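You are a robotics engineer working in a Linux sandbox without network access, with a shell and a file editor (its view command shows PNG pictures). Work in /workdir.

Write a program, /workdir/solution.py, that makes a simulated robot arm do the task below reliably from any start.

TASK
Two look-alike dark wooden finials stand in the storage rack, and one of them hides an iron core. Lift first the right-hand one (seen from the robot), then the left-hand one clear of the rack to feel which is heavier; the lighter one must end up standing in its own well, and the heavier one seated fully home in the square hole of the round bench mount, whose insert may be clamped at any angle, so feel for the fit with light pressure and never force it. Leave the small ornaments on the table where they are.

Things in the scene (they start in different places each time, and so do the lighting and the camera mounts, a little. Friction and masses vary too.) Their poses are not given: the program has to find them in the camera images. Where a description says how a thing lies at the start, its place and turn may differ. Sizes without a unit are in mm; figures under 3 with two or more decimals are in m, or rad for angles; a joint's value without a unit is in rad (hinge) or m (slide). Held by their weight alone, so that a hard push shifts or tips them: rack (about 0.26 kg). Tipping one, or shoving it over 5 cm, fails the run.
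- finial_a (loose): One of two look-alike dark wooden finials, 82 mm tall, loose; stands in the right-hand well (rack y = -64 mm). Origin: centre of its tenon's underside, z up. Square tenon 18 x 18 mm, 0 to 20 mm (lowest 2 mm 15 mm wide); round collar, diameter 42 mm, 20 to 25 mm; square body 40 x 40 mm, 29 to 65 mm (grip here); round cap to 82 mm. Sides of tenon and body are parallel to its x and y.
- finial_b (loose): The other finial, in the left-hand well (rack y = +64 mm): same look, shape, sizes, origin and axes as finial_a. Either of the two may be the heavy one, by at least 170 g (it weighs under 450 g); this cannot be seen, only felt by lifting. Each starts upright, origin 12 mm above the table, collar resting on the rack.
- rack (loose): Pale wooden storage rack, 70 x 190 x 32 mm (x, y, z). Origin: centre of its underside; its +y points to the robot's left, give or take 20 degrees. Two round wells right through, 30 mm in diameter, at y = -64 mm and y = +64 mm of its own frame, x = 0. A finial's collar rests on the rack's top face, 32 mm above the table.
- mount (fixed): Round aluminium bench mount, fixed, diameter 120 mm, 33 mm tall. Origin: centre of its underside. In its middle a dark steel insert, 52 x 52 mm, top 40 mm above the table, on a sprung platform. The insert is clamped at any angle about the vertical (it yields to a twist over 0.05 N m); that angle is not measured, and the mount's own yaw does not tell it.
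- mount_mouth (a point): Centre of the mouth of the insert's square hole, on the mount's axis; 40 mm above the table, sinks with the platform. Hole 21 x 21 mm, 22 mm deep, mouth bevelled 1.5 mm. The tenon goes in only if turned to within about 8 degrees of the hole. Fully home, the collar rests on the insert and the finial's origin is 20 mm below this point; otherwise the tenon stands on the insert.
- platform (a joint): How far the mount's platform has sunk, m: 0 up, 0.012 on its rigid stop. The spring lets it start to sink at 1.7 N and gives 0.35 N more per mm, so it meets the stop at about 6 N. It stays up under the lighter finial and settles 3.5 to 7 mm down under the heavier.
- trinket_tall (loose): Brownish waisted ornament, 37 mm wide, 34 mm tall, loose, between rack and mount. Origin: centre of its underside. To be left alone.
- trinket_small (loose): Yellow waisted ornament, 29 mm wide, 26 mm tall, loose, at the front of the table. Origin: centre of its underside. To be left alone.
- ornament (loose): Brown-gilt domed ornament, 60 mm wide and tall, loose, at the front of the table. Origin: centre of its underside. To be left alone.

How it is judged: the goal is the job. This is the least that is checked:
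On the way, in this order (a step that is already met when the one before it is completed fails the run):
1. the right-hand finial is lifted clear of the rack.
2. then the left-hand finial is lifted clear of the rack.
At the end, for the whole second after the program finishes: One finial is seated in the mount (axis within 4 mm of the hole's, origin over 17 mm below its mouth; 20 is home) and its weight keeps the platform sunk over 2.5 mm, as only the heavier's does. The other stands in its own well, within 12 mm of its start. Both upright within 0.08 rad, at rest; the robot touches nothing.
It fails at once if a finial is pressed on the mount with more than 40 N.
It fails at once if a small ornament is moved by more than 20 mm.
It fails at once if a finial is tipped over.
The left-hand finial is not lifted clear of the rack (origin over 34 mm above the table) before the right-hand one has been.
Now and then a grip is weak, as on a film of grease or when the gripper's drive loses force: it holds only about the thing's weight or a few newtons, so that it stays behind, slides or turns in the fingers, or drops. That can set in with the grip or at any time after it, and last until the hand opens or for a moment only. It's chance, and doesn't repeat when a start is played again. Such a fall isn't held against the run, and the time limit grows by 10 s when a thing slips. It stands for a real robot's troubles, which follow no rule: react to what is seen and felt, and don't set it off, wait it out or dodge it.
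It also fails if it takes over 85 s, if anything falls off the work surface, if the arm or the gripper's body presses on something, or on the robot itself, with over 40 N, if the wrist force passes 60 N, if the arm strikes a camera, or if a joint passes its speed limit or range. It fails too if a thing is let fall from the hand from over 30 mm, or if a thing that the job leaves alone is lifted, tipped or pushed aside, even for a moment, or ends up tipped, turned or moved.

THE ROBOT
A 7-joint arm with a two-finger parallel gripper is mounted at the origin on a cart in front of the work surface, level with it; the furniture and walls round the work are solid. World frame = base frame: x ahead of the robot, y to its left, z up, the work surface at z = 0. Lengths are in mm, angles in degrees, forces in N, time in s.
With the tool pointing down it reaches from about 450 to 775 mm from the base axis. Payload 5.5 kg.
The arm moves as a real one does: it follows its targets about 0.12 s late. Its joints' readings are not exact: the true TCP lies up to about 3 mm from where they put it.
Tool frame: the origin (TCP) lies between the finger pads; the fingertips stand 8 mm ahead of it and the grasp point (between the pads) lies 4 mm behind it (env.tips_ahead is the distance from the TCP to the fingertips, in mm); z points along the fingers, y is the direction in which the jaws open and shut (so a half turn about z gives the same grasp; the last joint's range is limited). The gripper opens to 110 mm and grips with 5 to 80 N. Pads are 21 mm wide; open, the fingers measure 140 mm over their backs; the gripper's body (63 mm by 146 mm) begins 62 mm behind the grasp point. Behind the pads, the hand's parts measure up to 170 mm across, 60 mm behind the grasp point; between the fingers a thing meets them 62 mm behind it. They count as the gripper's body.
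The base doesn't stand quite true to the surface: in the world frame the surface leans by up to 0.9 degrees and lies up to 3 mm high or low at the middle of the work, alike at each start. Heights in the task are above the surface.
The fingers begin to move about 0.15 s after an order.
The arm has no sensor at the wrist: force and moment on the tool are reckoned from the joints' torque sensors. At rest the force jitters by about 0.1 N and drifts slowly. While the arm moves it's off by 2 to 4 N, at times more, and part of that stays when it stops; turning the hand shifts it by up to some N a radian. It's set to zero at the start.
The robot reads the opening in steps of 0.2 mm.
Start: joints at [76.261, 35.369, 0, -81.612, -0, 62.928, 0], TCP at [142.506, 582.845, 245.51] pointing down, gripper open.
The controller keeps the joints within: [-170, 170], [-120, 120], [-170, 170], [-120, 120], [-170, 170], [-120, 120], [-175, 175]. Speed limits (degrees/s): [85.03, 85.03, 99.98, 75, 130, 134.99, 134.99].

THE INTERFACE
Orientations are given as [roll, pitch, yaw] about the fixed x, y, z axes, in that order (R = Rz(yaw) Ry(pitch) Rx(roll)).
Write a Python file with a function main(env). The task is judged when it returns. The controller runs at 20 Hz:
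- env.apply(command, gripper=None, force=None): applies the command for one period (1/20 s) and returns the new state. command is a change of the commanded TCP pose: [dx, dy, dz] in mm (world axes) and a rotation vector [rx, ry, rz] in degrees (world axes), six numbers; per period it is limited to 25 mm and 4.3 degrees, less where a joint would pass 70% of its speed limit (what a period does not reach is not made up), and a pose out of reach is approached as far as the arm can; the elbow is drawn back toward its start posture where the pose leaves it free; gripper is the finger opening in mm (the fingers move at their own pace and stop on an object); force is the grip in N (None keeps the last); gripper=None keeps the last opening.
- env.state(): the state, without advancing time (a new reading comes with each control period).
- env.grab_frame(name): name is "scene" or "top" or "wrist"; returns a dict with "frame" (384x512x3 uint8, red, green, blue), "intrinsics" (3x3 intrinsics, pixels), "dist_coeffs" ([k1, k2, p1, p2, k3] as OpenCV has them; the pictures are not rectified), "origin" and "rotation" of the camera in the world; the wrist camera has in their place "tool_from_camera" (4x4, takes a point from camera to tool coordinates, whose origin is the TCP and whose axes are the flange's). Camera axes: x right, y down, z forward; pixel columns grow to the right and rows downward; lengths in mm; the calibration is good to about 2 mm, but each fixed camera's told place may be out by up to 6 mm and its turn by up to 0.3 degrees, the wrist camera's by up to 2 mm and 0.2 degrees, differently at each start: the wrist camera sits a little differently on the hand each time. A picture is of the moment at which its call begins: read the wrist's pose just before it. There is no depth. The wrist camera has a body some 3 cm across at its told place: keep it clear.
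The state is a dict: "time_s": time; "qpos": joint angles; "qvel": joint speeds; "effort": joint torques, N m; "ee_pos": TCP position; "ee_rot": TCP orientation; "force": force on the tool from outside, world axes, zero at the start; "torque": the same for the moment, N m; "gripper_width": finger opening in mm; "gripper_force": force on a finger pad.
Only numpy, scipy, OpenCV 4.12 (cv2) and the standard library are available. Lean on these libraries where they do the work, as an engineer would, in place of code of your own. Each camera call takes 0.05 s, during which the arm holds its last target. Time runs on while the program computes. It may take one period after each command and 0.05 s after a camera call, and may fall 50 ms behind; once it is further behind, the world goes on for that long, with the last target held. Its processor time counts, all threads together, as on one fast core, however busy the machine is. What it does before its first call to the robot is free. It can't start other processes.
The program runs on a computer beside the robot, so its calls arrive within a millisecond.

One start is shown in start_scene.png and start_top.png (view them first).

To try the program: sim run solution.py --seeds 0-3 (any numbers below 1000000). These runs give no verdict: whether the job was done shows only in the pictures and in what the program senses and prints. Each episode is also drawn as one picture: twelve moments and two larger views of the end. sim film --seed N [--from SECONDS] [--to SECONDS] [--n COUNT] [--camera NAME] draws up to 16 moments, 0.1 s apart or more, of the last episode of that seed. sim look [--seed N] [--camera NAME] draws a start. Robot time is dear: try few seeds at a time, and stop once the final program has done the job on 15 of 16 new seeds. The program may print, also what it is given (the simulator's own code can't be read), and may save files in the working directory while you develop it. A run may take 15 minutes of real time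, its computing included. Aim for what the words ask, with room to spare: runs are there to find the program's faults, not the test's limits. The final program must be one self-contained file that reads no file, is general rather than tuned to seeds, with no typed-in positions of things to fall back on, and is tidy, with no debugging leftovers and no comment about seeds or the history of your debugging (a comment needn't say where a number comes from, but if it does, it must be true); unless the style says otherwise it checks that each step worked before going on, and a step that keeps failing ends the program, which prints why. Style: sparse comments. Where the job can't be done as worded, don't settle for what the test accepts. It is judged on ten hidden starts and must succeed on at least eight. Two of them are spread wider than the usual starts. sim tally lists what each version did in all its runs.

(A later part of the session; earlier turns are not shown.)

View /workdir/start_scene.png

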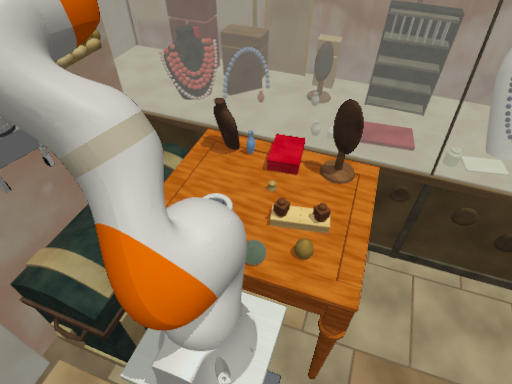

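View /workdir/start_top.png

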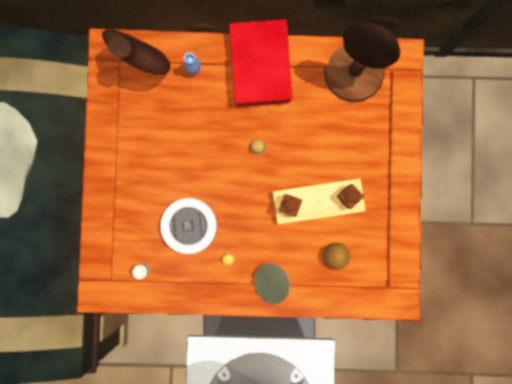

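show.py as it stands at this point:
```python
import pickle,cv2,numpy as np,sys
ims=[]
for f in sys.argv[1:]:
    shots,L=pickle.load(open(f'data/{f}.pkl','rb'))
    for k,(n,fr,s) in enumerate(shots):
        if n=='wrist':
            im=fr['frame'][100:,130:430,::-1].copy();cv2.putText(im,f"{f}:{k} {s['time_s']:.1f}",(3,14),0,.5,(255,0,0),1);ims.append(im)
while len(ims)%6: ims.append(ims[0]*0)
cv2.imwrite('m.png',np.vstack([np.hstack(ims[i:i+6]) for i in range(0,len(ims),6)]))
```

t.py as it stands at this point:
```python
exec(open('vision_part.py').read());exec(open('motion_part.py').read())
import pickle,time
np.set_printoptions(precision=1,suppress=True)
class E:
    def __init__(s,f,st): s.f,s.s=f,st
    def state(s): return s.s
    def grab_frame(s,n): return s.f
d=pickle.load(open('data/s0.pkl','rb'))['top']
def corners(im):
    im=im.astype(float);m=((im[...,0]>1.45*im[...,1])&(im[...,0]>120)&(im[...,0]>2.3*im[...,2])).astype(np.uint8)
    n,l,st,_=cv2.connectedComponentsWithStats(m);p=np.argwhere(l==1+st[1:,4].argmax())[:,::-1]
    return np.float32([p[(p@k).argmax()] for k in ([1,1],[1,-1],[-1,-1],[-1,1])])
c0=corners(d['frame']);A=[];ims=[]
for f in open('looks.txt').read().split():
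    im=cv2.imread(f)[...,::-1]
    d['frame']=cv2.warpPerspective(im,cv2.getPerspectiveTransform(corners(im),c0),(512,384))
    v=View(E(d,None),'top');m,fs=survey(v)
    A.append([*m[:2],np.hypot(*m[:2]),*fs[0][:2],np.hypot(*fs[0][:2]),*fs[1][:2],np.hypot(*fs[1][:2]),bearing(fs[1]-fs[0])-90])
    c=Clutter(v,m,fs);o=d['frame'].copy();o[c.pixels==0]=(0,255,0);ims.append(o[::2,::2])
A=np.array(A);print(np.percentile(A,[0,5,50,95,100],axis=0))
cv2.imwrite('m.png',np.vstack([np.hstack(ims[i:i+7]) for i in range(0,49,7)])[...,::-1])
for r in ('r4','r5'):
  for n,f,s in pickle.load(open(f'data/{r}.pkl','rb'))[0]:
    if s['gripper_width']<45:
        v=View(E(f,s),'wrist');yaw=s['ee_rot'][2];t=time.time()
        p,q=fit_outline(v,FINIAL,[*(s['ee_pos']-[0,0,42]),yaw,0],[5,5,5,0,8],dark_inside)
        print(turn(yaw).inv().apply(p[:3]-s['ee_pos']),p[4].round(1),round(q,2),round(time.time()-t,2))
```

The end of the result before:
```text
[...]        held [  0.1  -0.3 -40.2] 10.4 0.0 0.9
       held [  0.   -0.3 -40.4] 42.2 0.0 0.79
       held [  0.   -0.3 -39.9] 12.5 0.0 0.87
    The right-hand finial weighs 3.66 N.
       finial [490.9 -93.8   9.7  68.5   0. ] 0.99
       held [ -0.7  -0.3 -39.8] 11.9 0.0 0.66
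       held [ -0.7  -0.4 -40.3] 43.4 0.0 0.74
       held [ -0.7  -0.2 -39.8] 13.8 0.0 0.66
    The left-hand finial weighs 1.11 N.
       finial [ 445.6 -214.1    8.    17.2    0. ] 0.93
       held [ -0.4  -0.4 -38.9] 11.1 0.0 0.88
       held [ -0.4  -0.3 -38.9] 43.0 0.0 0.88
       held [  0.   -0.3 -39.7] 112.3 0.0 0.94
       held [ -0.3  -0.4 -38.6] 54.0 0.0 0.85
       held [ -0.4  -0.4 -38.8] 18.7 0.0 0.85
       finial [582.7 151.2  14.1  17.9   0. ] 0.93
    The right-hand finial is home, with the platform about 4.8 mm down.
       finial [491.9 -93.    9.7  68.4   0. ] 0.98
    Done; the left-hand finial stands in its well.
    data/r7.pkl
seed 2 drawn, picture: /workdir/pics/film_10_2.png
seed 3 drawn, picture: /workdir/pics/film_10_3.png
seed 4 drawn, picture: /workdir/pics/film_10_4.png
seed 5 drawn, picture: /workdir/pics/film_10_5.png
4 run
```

```bash
cd /workdir; python3 -c "
import pickle,numpy as np
np.set_printoptions(suppress=True,linewidth=200)
for r in 'r6','r9':
  S,L=pickle.load(open(f'data/{r}.pkl','rb'))
  k=max(i for i,l in enumerate(L) if l['ee_pos'][2]>80)
  for l in L[k:k+55]: print(round(l['time_s'],2),l['ee_pos'].round(1),l['force'].round(1),l['gripper_width'],round(l['gripper_force'],1))
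  print()
"; python3 show.py r6 r9
```

View /workdir/m.png

```text
24.23 [541.2 -61.9  80.2] [-0.8 -0.9 -1.7] 39.93 25.0
24.27 [541.2 -61.9  79.6] [-1.2 -1.4 -2.2] 39.93 25.0
24.32 [541.2 -61.9  78.9] [-1.7 -1.3 -2.4] 39.93 25.0
24.38 [541.2 -61.9  78.3] [-1.3 -2.1 -2.3] 39.93 25.0
24.43 [541.2 -61.9  77.6] [-1.8 -1.9 -2.1] 39.93 25.0
24.48 [541.2 -61.9  77. ] [-1.5 -1.8 -2.6] 39.93 25.0
24.52 [541.2 -61.9  76.3] [-2.  -1.9 -2.8] 39.93 25.0
24.57 [541.2 -61.9  75.7] [-1.6 -2.  -2. ] 39.93 25.0
24.62 [541.2 -61.9  75. ] [-1.4 -2.2 -1.9] 39.93 25.0
24.68 [541.2 -61.9  74.4] [-1.3 -2.6 -2.1] 39.93 25.0
24.73 [541.2 -62.   73.7] [-1.9 -2.5 -2.2] 39.93 25.0
24.77 [541.2 -61.9  73.1] [-2.3 -2.1 -2.3] 39.93 25.0
24.82 [541.2 -61.9  72.4] [-2.6 -2.5 -2.2] 39.93 25.0
24.88 [541.2 -61.9  71.8] [-1.7 -2.7 -1.6] 39.93 25.0
24.93 [541.2 -62.   71.1] [-1.6 -2.6 -2. ] 39.93 25.0
24.98 [541.2 -61.9  70.5] [-1.7 -2.8 -2. ] 39.93 25.0
25.02 [541.2 -61.9  69.8] [-1.7 -2.6 -3. ] 39.93 25.0
25.07 [541.2 -61.9  69.2] [-1.7 -1.9 -3.2] 39.93 25.0
25.12 [541.2 -61.9  68.5] [-1.4 -1.7 -2.7] 39.93 25.0
25.18 [541.2 -61.9  67.9] [-1.5 -1.9 -3.9] 39.93 25.0
25.23 [541.2 -61.9  67.2] [-1.6 -1.6 -3.8] 39.93 25.0
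25.27 [541.2 -61.9  66.6] [-2.  -1.6 -4.1] 39.93 25.0
25.32 [541.2 -61.9  65.9] [-1.7 -1.5 -4.6] 39.93 25.0
25.38 [541.2 -61.9  65.3] [-2.2 -1.7 -4. ] 39.93 25.0
25.43 [541.2 -61.9  64.6] [-2.4 -1.2 -3.6] 39.93 25.0
25.48 [541.2 -61.9  64. ] [-3.4 -1.3 -3. ] 39.93 25.0
25.52 [541.2 -61.9  63.3] [-2.4 -1.9 -2.3] 39.93 25.0
25.57 [541.3 -61.9  62.7] [-2.7 -1.6 -0.6] 39.93 25.0
25.62 [541.3 -61.9  62.1] [-3.  -1.7 -0.9] 39.93 25.0
25.68 [541.3 -61.9  61.7] [-2.5 -2.  -0.8] 39.93 25.0
25.73 [541.3 -61.9  61.5] [-2.9 -1.8 -1.1] 39.93 25.0
25.77 [541.3 -61.9  61.4] [-2.9 -1.9 -0.7] 39.93 25.0
25.82 [541.3 -61.9  61.4] [-2.8 -1.8 -0.6] 39.93 25.0
25.88 [541.3 -61.9  61.4] [-2.8 -2.  -0.5] 39.93 25.0
25.93 [541.3 -61.9  61.3] [-2.5 -1.8 -0. ] 39.93 25.0
25.98 [541.3 -61.9  61.1] [-2.7 -1.9  0.1] 39.93 25.0
26.02 [541.3 -61.9  60.6] [-2.  -1.4  0.2] 39.93 25.0
26.07 [541.3 -61.9  60.1] [-2.1 -1.9 -0.1] 39.93 25.0
26.12 [541.3 -61.9  59.5] [-1.8 -2.4 -0. ] 39.93 25.0
26.18 [541.3 -61.9  58.8] [-2.4 -2.5  0.7] 39.93 25.0
26.23 [541.3 -61.9  58.2] [-2.5 -2.2  0.9] 39.93 25.0
26.27 [541.3 -61.9  57.6] [-2.6 -2.2  0.4] 39.93 25.0
26.32 [541.3 -61.9  56.9] [-3.3 -2.2  0.1] 39.93 25.0
26.38 [541.3 -61.9  56.3] [-3.3 -2.4  0.7] 39.93 25.0
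26.43 [541.3 -61.9  55.6] [-3.2 -2.1  0.7] 39.93 25.0
26.48 [541.3 -61.9  55. ] [-2.7 -2.   0.7] 39.93 25.0
26.52 [541.3 -61.9  54.3] [-3.1 -2.5  0.7] 39.93 25.0
26.57 [541.4 -61.9  53.7] [-3.1 -3.1  0.9] 39.93 25.0
26.62 [541.4 -61.9  53.1] [-3.6 -3.6  1.6] 39.93 25.0
26.68 [541.4 -61.9  52.4] [-3.4 -3.3  2.1] 39.93 25.0
26.73 [541.4 -61.9  51.8] [-3.7 -3.5  2.2] 39.93 25.0
26.77 [541.4 -61.9  51.1] [-3.5 -3.   2.8] 39.93 25.0
26.82 [541.4 -61.9  50.6] [-7.2 -2.5 25. ] 39.93 25.0
26.88 [541.6 -61.9  50.3] [-11.   -1.5  41.7] 39.93 25.0
26.93 [541.7 -61.9  50.2] [-11.9  -1.2  46.4] 39.93 25.0

32.36 [ 499.3 -155.8   80.6] [ 1.3  6.3 -4.9] 39.93 25.0
32.41 [ 499.3 -155.8   79.9] [ 1.3  6.2 -4.5] 39.93 25.0
32.46 [ 499.3 -155.8   79.3] [ 1.2  6.3 -4.5] 39.93 25.0
32.51 [ 499.3 -155.8   78.7] [ 1.   5.8 -4.7] 39.93 25.0
32.56 [ 499.3 -155.8   78. ] [ 1.8  5.6 -4.2] 39.93 25.0
32.61 [ 499.3 -155.8   77.4] [ 1.6  5.9 -4.1] 39.93 25.0
32.66 [ 499.3 -155.8   76.7] [ 1.3  6.6 -3.8] 39.93 25.0
32.71 [ 499.3 -155.8   76.1] [ 1.3  6.4 -3.2] 39.93 25.0
32.76 [ 499.3 -155.8   75.4] [ 1.7  6.1 -2.9] 39.93 25.0
32.81 [ 499.3 -155.8   74.8] [ 1.1  6.1 -3. ] 39.93 25.0
32.86 [ 499.3 -155.8   74.1] [ 0.3  6.3 -3.1] 39.93 25.0
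32.91 [ 499.3 -155.8   73.5] [ 0.9  5.7 -2.5] 39.93 25.0
32.96 [ 499.2 -155.8   72.8] [ 1.4  5.2 -2.6] 39.93 25.0
33.01 [ 499.3 -155.8   72.2] [ 1.4  5.6 -3.1] 39.93 25.0
33.06 [ 499.3 -155.8   71.5] [ 1.5  5.2 -3.3] 39.93 25.0
33.11 [ 499.3 -155.8   70.9] [ 1.1  5.2 -3. ] 39.93 25.0
33.16 [ 499.3 -155.8   70.2] [ 1.8  5.6 -3. ] 39.93 25.0
33.21 [ 499.3 -155.8   69.6] [ 1.4  5.9 -2.8] 39.93 25.0
33.26 [ 499.3 -155.8   68.9] [ 1.6  5.7 -1.2] 39.93 25.0
33.31 [ 499.3 -155.8   68.3] [ 1.4  5.7 -1.1] 39.93 25.0
33.36 [ 499.3 -155.8   67.7] [ 1.9  6.2 -1.1] 39.93 25.0
33.41 [ 499.3 -155.8   67.2] [ 2.2  6.3 -1.4] 39.93 25.0
33.46 [ 499.3 -155.8   66.9] [ 2.6  6.6 -1.5] 39.93 25.0
33.51 [ 499.3 -155.8   66.8] [ 2.3  6.5 -1.1] 39.93 25.0
33.56 [ 499.3 -155.8   66.8] [ 2.3  6.4 -1. ] 39.93 25.0
33.61 [ 499.3 -155.8   66.7] [ 2.2  6.4 -1. ] 39.93 25.0
33.66 [ 499.3 -155.8   66.7] [ 2.3  6.5 -1. ] 39.93 25.0
33.71 [ 499.3 -155.8   66.7] [ 2.1  6.2 -0.7] 39.93 25.0
33.76 [ 499.3 -155.8   66.5] [ 2.1  6.3 -0.6] 39.93 25.0
33.81 [ 499.3 -155.8   66. ] [2.4 6.9 0.2] 39.93 25.0
33.86 [ 499.3 -155.8   65.5] [2.5 6.5 0.1] 39.93 25.0
33.91 [ 499.3 -155.8   64.9] [ 2.2  6.4 -0. ] 39.93 25.0
33.96 [ 499.3 -155.8   64.2] [2.4 6.3 0.4] 39.93 25.0
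34.01 [ 499.3 -155.8   63.6] [2.8 6.8 1.1] 39.93 25.0
34.06 [ 499.3 -155.8   62.9] [2.7 6.5 1.3] 39.93 25.0
34.11 [ 499.3 -155.8   62.3] [2.7 6.6 0.8] 39.93 25.0
34.16 [ 499.3 -155.8   61.7] [2.7 6.5 1.7] 39.93 25.0
34.21 [ 499.3 -155.7   61. ] [2.2 6.6 1.6] 39.93 25.0
34.26 [ 499.4 -155.7   60.4] [2.3 6.7 1.9] 39.93 25.0
34.31 [ 499.4 -155.7   59.7] [2.4 6.6 2.1] 39.93 25.0
34.36 [ 499.4 -155.7   59.1] [2.6 6.6 2.1] 39.93 25.0
34.41 [ 499.4 -155.7   58.4] [2.  7.1 2.2] 39.93 25.0
34.46 [ 499.4 -155.7   57.8] [1.6 7.3 1.9] 39.93 25.0
34.51 [ 499.4 -155.7   57.1] [1.6 6.8 2.5] 39.93 25.0
34.56 [ 499.5 -155.7   56.6] [-1.3  7.9 24.5] 39.93 25.0
34.61 [ 499.6 -155.8   56.3] [-5.   8.9 42.3] 39.93 25.0
34.66 [ 499.7 -155.8   56.2] [-5.   9.  45.9] 39.93 25.0
34.71 [ 499.8 -155.9   56.1] [-5.6  9.1 47.8] 39.93 25.0
34.76 [ 499.9 -155.9   56.1] [-5.4  9.  47.5] 39.93 25.0
34.81 [ 499.9 -155.9   56.1] [-5.5  9.  48. ] 39.93 25.0
34.86 [ 499.9 -155.9   56.1] [-5.6  9.2 47.8] 39.93 25.0
34.91 [ 499.9 -155.9   56.1] [-5.9  9.2 48.1] 39.93 25.0
34.96 [ 499.9 -155.9   56.1] [-5.7  9.1 48.3] 39.93 25.0
35.01 [ 499.9 -155.9   56.1] [-5.7  8.9 48.2] 39.93 25.0
35.06 [ 499.9 -155.9   56.1] [-5.9  9.2 48.3] 39.93 25.0
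```

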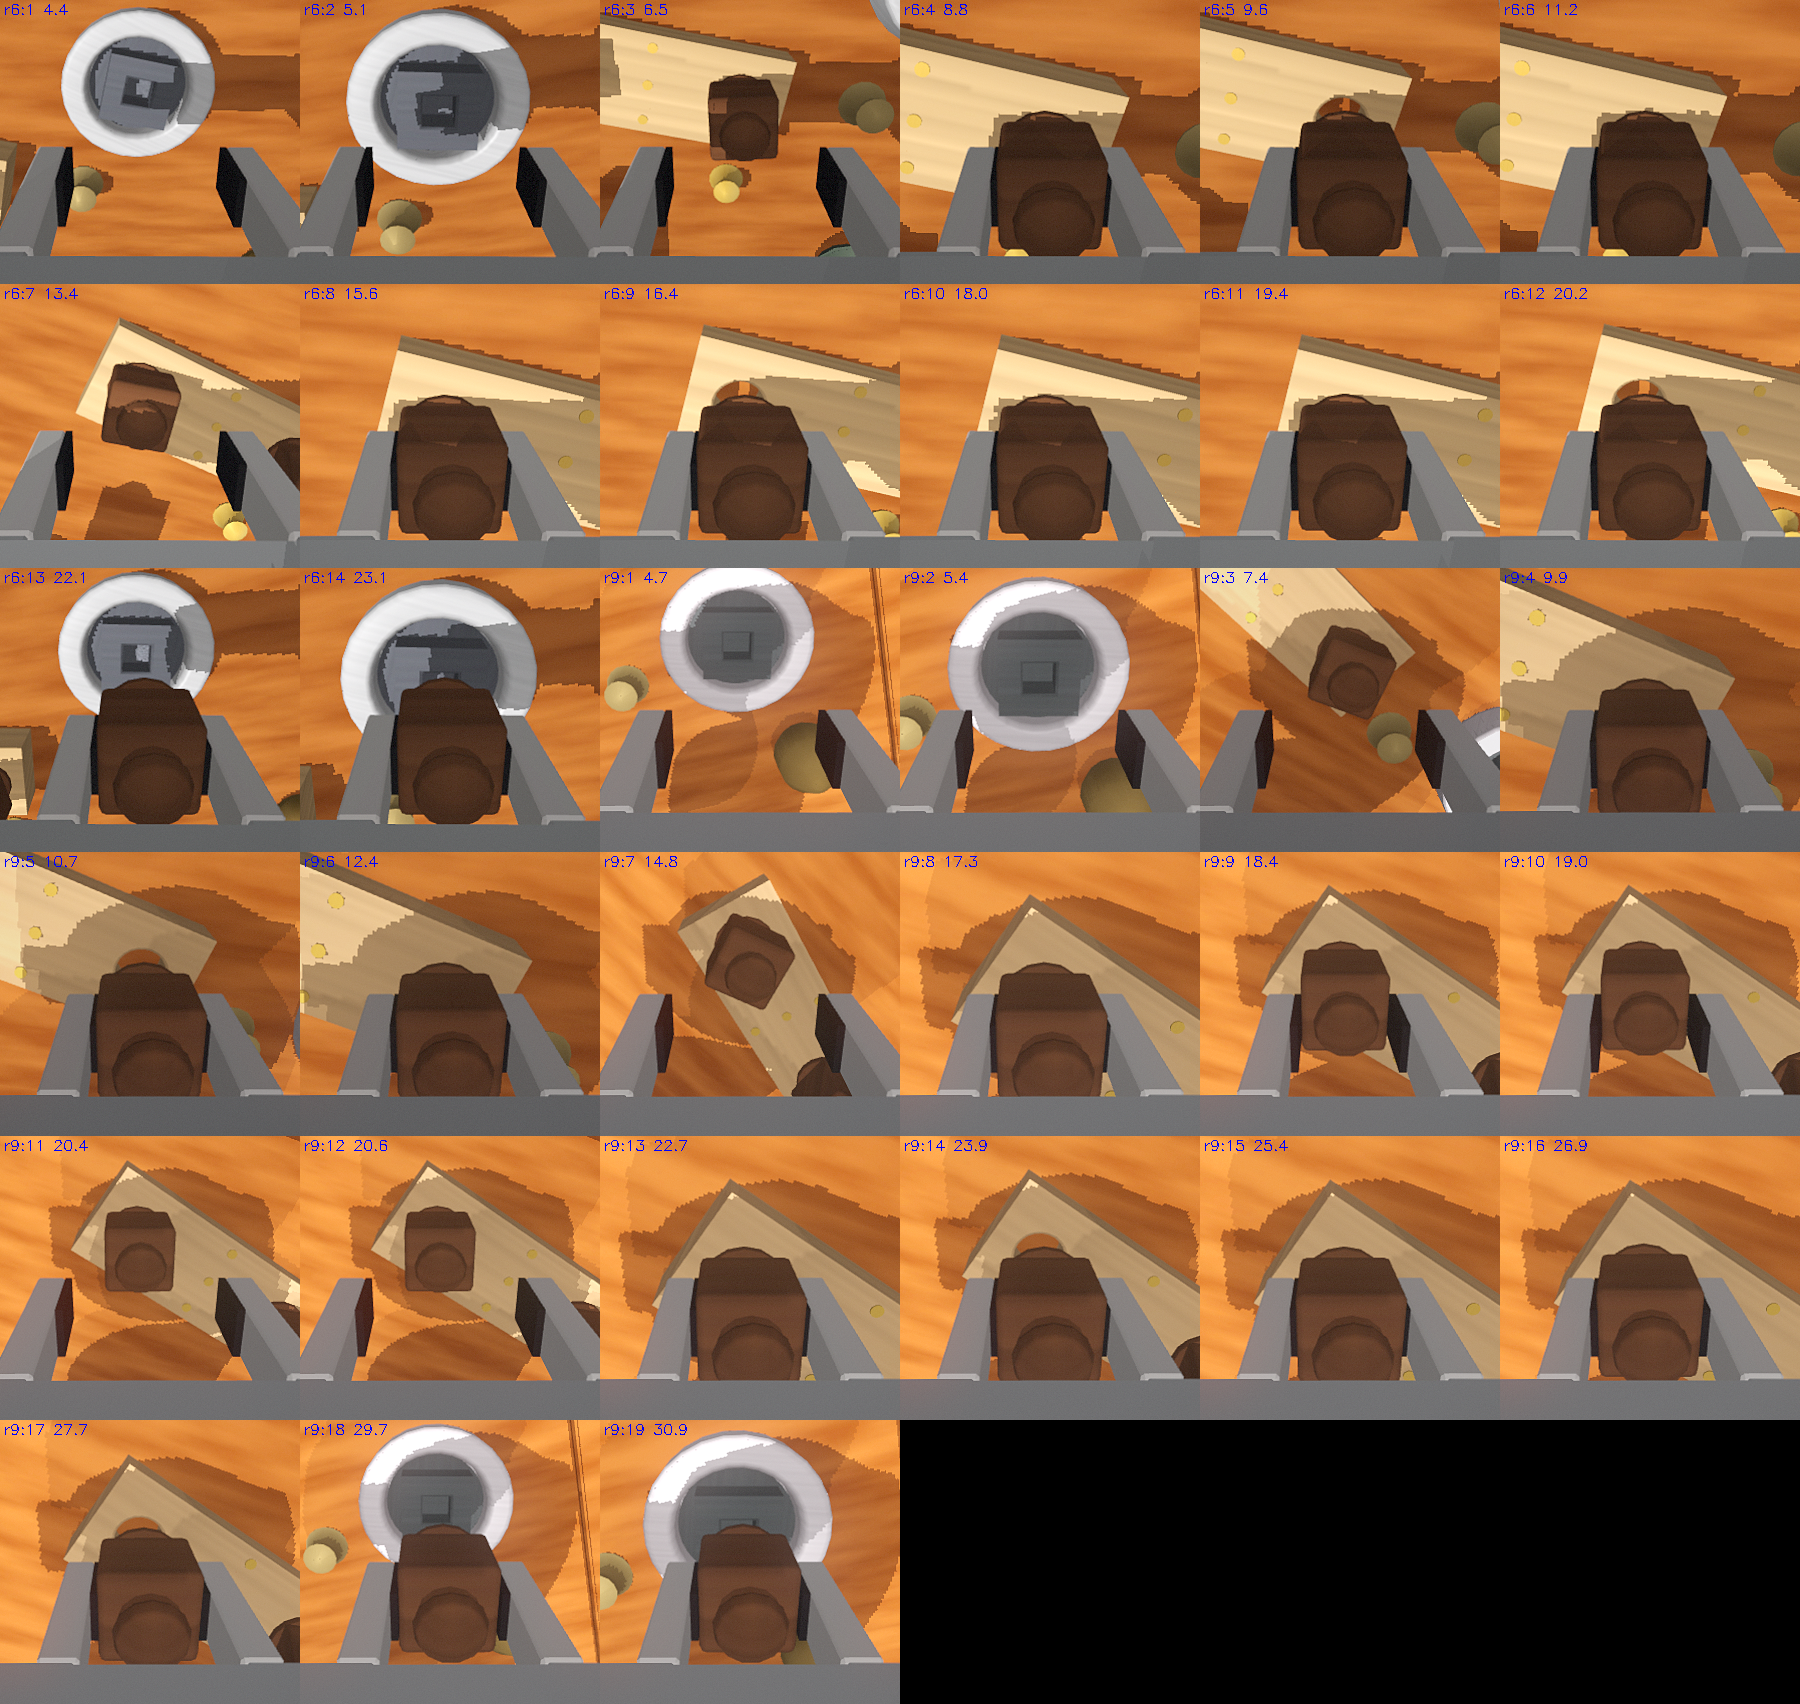

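```bash
cd /workdir; cat > t.py <<'E'
exec(open('vision_part.py').read())
import pickle
np.set_printoptions(suppress=True,linewidth=200,precision=1)
A=[];B=[]
for r in 'r4 r5 r6 r7 r8 r9'.split():
  S,L=pickle.load(open(f'data/{r}.pkl','rb'))
  f=S[1][1];T=np.array(f['tool_from_camera']);im=f['frame'][:,240:290].astype(float).mean(1)
  row=300+np.abs(np.diff(im[300:],axis=0)).sum(1).argmax()+.5
  d=T[:3,:3]@[*cv2.undistortPoints(np.array([[[265,row]]]),np.array(f['intrinsics']),np.array(f['dist_coeffs'])).ravel(),1]
  print(r,T[:3,3],row,[(T[:3,3]+d*(z-T[2,3])/d[2])[0].round(1) for z in (-40,-66,-80,-100,-120)])
for r,a,b in ('r9',17,18.4),('r9',22.6,24),('r9',27.7,29.8),('r8',21,26):
  S,L=pickle.load(open(f'data/{r}.pkl','rb'))
  for l in L:
    if a<l['time_s']<b and l['gripper_width']<50:print(round(l['time_s'],2),l['ee_pos'].round(1),l['force'].round(1),round(l['gripper_width'],1),round(l['gripper_force'],1))
  print()
E
python3 t.py; python3 show.py r7 r8
```

View /workdir/m.png

```text
r4 [ -80.6   12.  -129.6] 354.5 [np.float64(5.3), np.float64(-19.7), np.float64(-33.1), np.float64(-52.2), np.float64(-71.4)]
r5 [ -80.6   12.  -129.6] 356.5 [np.float64(6.1), np.float64(-19.1), np.float64(-32.6), np.float64(-52.0), np.float64(-71.3)]
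r6 [ -80.6   12.  -129.6] 355.5 [np.float64(5.7), np.float64(-19.4), np.float64(-32.8), np.float64(-52.1), np.float64(-71.3)]
r7 [ -80.6   12.  -129.6] 342.5 [np.float64(0.5), np.float64(-23.0), np.float64(-35.7), np.float64(-53.8), np.float64(-71.9)]
r8 [ -80.6   12.  -129.6] 352.5 [np.float64(4.4), np.float64(-20.2), np.float64(-33.5), np.float64(-52.5), np.float64(-71.5)]
r9 [ -80.6   12.  -129.6] 344.5 [np.float64(1.3), np.float64(-22.5), np.float64(-35.3), np.float64(-53.5), np.float64(-71.8)]
17.05 [556.1 144.2  52.3] [1.7 4.9 0.8] 42.6 0.0
17.1 [556.1 144.2  52.3] [1.1 5.5 0.7] 39.9 25.0
17.15 [556.1 144.2  52.3] [1.3 5.3 0.8] 39.9 25.0
17.2 [556.1 144.2  52.3] [1.1 5.4 0.8] 39.9 25.0
17.25 [556.1 144.2  52.3] [1.4 5.3 0.9] 39.9 25.0
17.3 [556.1 144.2  52.3] [1.3 5.1 0.9] 39.9 14.1
17.77 [556.1 144.2  52.3] [1.6 5.2 0.3] 39.9 2.3
17.82 [556.1 144.2  52.6] [1.6 5.4 0.2] 39.9 2.3
17.88 [556.  144.1  53.5] [ 0.7  5.  -0.6] 39.9 2.3
17.93 [556.  144.1  55.3] [ 1.   4.7 -1.4] 39.9 2.3
17.98 [556.  144.1  58.1] [ 0.8  4.3 -1. ] 39.9 2.3
18.02 [556.  144.1  61.6] [ 1.   3.2 -1.4] 39.9 2.3
18.07 [556.1 144.1  65.7] [ 0.3  4.3 -0.6] 39.9 2.3
18.12 [556.1 144.2  70. ] [2.7 4.4 0.1] 39.9 2.3
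18.18 [556.1 144.2  74.2] [ 0.7  3.5 -0.1] 39.9 2.3
18.23 [556.2 144.2  77.8] [ 0.8  4.5 -0.1] 39.9 2.3
18.27 [556.2 144.2  80.7] [ 0.7  4.1 -0.1] 39.9 2.3
18.32 [556.2 144.2  82.7] [ 1.6  4.  -0.3] 39.9 2.3
18.38 [556.2 144.2  83.6] [ 2.2  3.7 -0.7] 39.9 2.3

22.65 [556.5 144.5  53.1] [1.3 4.8 0.7] 39.9 25.0
22.7 [556.5 144.5  53.1] [1.3 5.  1. ] 39.9 25.0
23.21 [556.5 144.5  53.1] [ 1.7  4.9 -0.8] 39.9 25.0
23.26 [556.4 144.5  53.3] [ 1.2  4.5 -3.2] 39.9 25.0
23.31 [556.4 144.5  54.2] [ 0.3  4.5 -3.5] 39.9 25.0
23.36 [556.3 144.5  56. ] [ 0.5  3.9 -4.5] 39.9 25.0
23.41 [556.3 144.5  58.7] [ 0.6  3.9 -4.6] 39.9 25.0
23.46 [556.4 144.5  62.3] [ 0.8  4.3 -4.2] 39.9 25.0
23.51 [556.4 144.5  66.4] [ 2.   4.1 -4.3] 39.9 25.0
23.56 [556.4 144.5  70.7] [ 1.6  4.2 -2.8] 39.9 25.0
23.61 [556.5 144.5  74.8] [ 0.7  4.2 -4.7] 39.9 25.0
23.66 [556.5 144.5  78.5] [-0.5  3.5 -3.7] 39.9 25.0
23.71 [556.5 144.5  81.4] [-0.5  3.4 -2.8] 39.9 25.0
23.76 [556.6 144.5  83.3] [ 0.   3.5 -2.8] 39.9 25.0
23.81 [556.5 144.5  84.3] [ 0.4  3.  -3.3] 39.9 25.0
23.86 [556.5 144.5  84.7] [ 0.4  3.7 -3.4] 39.9 25.0
23.91 [556.5 144.5  84.9] [ 0.2  3.9 -3.2] 39.9 25.0

27.79 [557.8 145.   89.3] [ 0.9  3.7 -2.8] 39.9 18.7
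27.84 [557.7 145.   89.8] [ 0.5  3.3 -4.6] 39.9 25.0
27.89 [557.6 145.   91.6] [ 0.4  4.4 -5.5] 39.9 25.0
27.94 [557.6 145.   95.1] [-0.4  3.1 -5.3] 39.9 25.0
27.99 [557.6 145.  100.6] [ 0.1  3.5 -5.5] 39.9 25.0
28.04 [557.6 145.  107.5] [ 0.1  3.7 -5.8] 39.9 25.0
28.09 [557.7 145.  115.5] [-0.6  3.8 -5.2] 39.9 25.0
28.14 [557.8 145.1 123.9] [ 0.7  4.1 -4.9] 39.9 25.0
28.19 [557.9 145.1 132.1] [ 1.9  3.5 -3.2] 39.9 25.0
28.24 [557.9 145.1 139.3] [ 1.4  3.3 -2.5] 39.9 25.0
28.29 [558.  145.1 144.9] [ 1.2  4.3 -1.5] 39.9 25.0
28.34 [558.  145.  148.7] [ 1.2  3.8 -0.6] 39.9 25.0
28.39 [558.  144.6 150.6] [ 0.5  4.3 -0.7] 39.9 25.0
28.44 [558.1 142.8 151.4] [ 1.   5.4 -2.5] 39.9 25.0
28.49 [558.3 139.1 151.7] [ 0.7  5.6 -3.8] 39.9 25.0
28.54 [558.6 133.  151.8] [ 0.8  7.1 -3. ] 39.9 25.0
28.59 [559.2 124.8 151.8] [ 0.9  6.6 -3.1] 39.9 25.0
28.64 [559.6 114.3 151.9] [ 0.6  8.4 -2.8] 39.9 25.0
28.69 [559.9 101.9 151.9] [ 1.9  6.4 -2.6] 39.9 25.0
28.74 [559.9  87.6 151.9] [ 1.3  6.8 -3.7] 39.9 25.0
28.79 [559.5  71.8 151.9] [ 2.1  6.7 -3.7] 39.9 25.0
28.84 [558.5  54.7 151.9] [ 1.5  6.1 -3.2] 39.9 25.0
28.89 [556.9  36.7 151.9] [ 0.9  5.5 -3.4] 39.9 25.0
28.94 [554.7  18.  151.9] [ 1.6  5.9 -1.5] 39.9 25.0
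28.99 [551.7  -0.9 151.9] [ 2.5  6.3 -3.7] 39.9 25.0
29.04 [548.  -19.8 151.9] [ 2.7  6.1 -3.1] 39.9 25.0
29.09 [543.7 -38.3 151.9] [ 2.2  4.6 -3.8] 39.9 25.0
29.14 [538.9 -56.2 151.9] [ 2.7  3.8 -3.1] 39.9 25.0
29.19 [533.7 -73.1 151.9] [ 1.2  4.4 -4. ] 39.9 25.0
29.24 [528.3 -88.8 151.9] [ 3.2  3.7 -5.7] 39.9 25.0
29.29 [ 523.  -103.2  151.9] [ 2.2  3.8 -2.8] 39.9 25.0
29.34 [ 517.8 -115.9  151.9] [ 0.4  4.  -3.6] 39.9 25.0
29.39 [ 512.9 -126.9  151.9] [ 1.2  4.5 -2.6] 39.9 25.0
29.44 [ 508.7 -136.2  151.9] [ 1.3  5.  -3.5] 39.9 25.0
29.49 [ 505.1 -143.4  151.9] [ 0.3  3.5 -4.4] 39.9 25.0
29.54 [ 502.5 -148.8  151.9] [ 1.3  3.4 -3.7] 39.9 25.0
29.59 [ 500.8 -152.1  151.9] [ 0.2  3.9 -3.7] 39.9 25.0
29.64 [ 499.9 -153.7  151.9] [ 1.4  4.6 -4.2] 39.9 25.0
29.69 [ 499.5 -154.4  151.9] [ 1.7  4.8 -4.6] 39.9 25.0
29.74 [ 499.4 -154.7  151.9] [ 1.4  5.3 -4.9] 39.9 25.0

22.53 [ 532.7 -168.7   54. ] [ 0.5 -1.9 -0.9] 49.6 0.0
22.58 [ 532.7 -168.7   54. ] [ 0.4 -1.8 -0.7] 46.0 0.0
22.63 [ 532.7 -168.7   54. ] [ 0.4 -1.8 -0.7] 42.6 0.0
22.68 [ 532.7 -168.7   54. ] [-0.4 -1.5  0. ] 39.9 24.9
22.73 [ 532.7 -168.7   54. ] [ 0.  -1.4 -0.1] 39.9 24.9
22.78 [ 532.7 -168.7   54. ] [ 0.1 -1.5  0. ] 39.9 24.9
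22.83 [ 532.7 -168.7   54. ] [ 0.1 -1.4 -0.1] 39.9 24.9
22.88 [ 532.7 -168.7   54. ] [ 0.2 -1.5 -0.2] 39.9 25.0
22.98 [ 532.7 -168.7   54. ] [ 0.8 -1.6 -1.4] 39.9 25.0
23.03 [ 532.7 -168.7   54.2] [ 0.8 -2.  -3.4] 39.9 25.0
23.08 [ 532.6 -168.7   55.1] [ 1.1 -1.7 -4.2] 39.9 25.0
23.13 [ 532.6 -168.7   56.9] [-0.2 -1.1 -4.8] 39.9 25.0
23.18 [ 532.6 -168.7   59.7] [ 0.6 -0.9 -4.6] 39.9 25.0
23.23 [ 532.6 -168.7   63.3] [ 0.9 -0.5 -4.2] 39.9 25.0
23.28 [ 532.6 -168.7   67.4] [ 1.4 -1.8 -5.1] 39.9 25.0
23.33 [ 532.6 -168.7   71.6] [ 1.1 -2.6 -3.9] 39.9 25.0
23.38 [ 532.7 -168.7   75.8] [ 0.3 -2.6 -4.3] 39.9 25.0
23.43 [ 532.7 -168.7   79.4] [-0.1 -2.  -5.6] 39.7 25.0
23.48 [ 532.7 -168.7   82.4] [ 1.  -0.8 -4.4] 39.7 25.0
23.53 [ 532.7 -168.7   84.3] [-0.  -1.2 -5.1] 39.7 25.0
23.58 [ 532.7 -168.7   85.3] [ 0.2 -1.7 -5.3] 39.7 25.0
23.63 [ 532.7 -168.7   85.7] [ 0.7 -1.5 -5.6] 39.7 25.0
23.68 [ 532.7 -168.7   85.8] [ 0.7 -1.3 -5.9] 39.7 25.0
24.68 [ 532.6 -168.7   85.9] [ 0.4 -1.1 -5.6] 39.7 25.0
24.73 [ 532.7 -168.6   85.9] [-0.1 -1.1 -5.6] 39.7 25.0
24.77 [ 532.7 -168.6   85.9] [ 0.3 -1.4 -5.2] 39.7 25.0
24.82 [ 532.9 -168.5   85.6] [ 0.4 -1.  -4.8] 39.7 25.0
24.88 [ 532.9 -168.5   84.6] [ 0.1 -1.  -4.6] 39.7 25.0
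24.93 [ 532.9 -168.5   83.2] [-0.3 -0.9 -5. ] 39.7 25.0
24.98 [ 532.8 -168.5   81.8] [ 0.3 -0.8 -5.3] 39.7 25.0
25.02 [ 532.8 -168.5   81. ] [ 0.1  0.  -5. ] 39.7 25.0
25.07 [ 532.8 -168.5   80.7] [ 0.5 -0.2 -4.5] 39.7 25.0
25.12 [ 532.8 -168.5   80.5] [ 0.   0.1 -4.3] 39.7 25.0
25.18 [ 532.8 -168.5   80.5] [-0.1  0.  -4.2] 39.7 25.0
25.23 [ 532.8 -168.5   80.4] [ 0.2 -0.1 -4.2] 39.7 25.0
25.27 [ 532.8 -168.5   80.4] [ 0.   0.1 -4.1] 39.7 25.0
25.32 [ 532.8 -168.5   80.4] [-0.   0.2 -4. ] 39.7 25.0
25.38 [ 532.8 -168.5   80.4] [ 0.1 -0.  -4.2] 39.7 25.0
25.43 [ 532.8 -168.5   80.4] [-0.   0.  -4.1] 39.7 25.0
25.48 [ 532.8 -168.5   80.4] [ 0.1 -0.  -4. ] 39.7 25.0
25.52 [ 532.8 -168.5   80.4] [ 0.2 -0.  -4.2] 39.7 25.0
25.69 [ 532.8 -168.5   80.4] [ 0.2 -0.3 -3.9] 39.7 25.0
25.74 [ 532.8 -168.5   80.4] [-0.   0.1 -3.9] 39.7 25.0
25.79 [ 532.8 -168.5   80.4] [ 0.   0.  -3.8] 39.7 25.0
25.84 [ 532.9 -168.5   80.5] [ 0.4 -0.2 -1. ] 48.9 0.0
```

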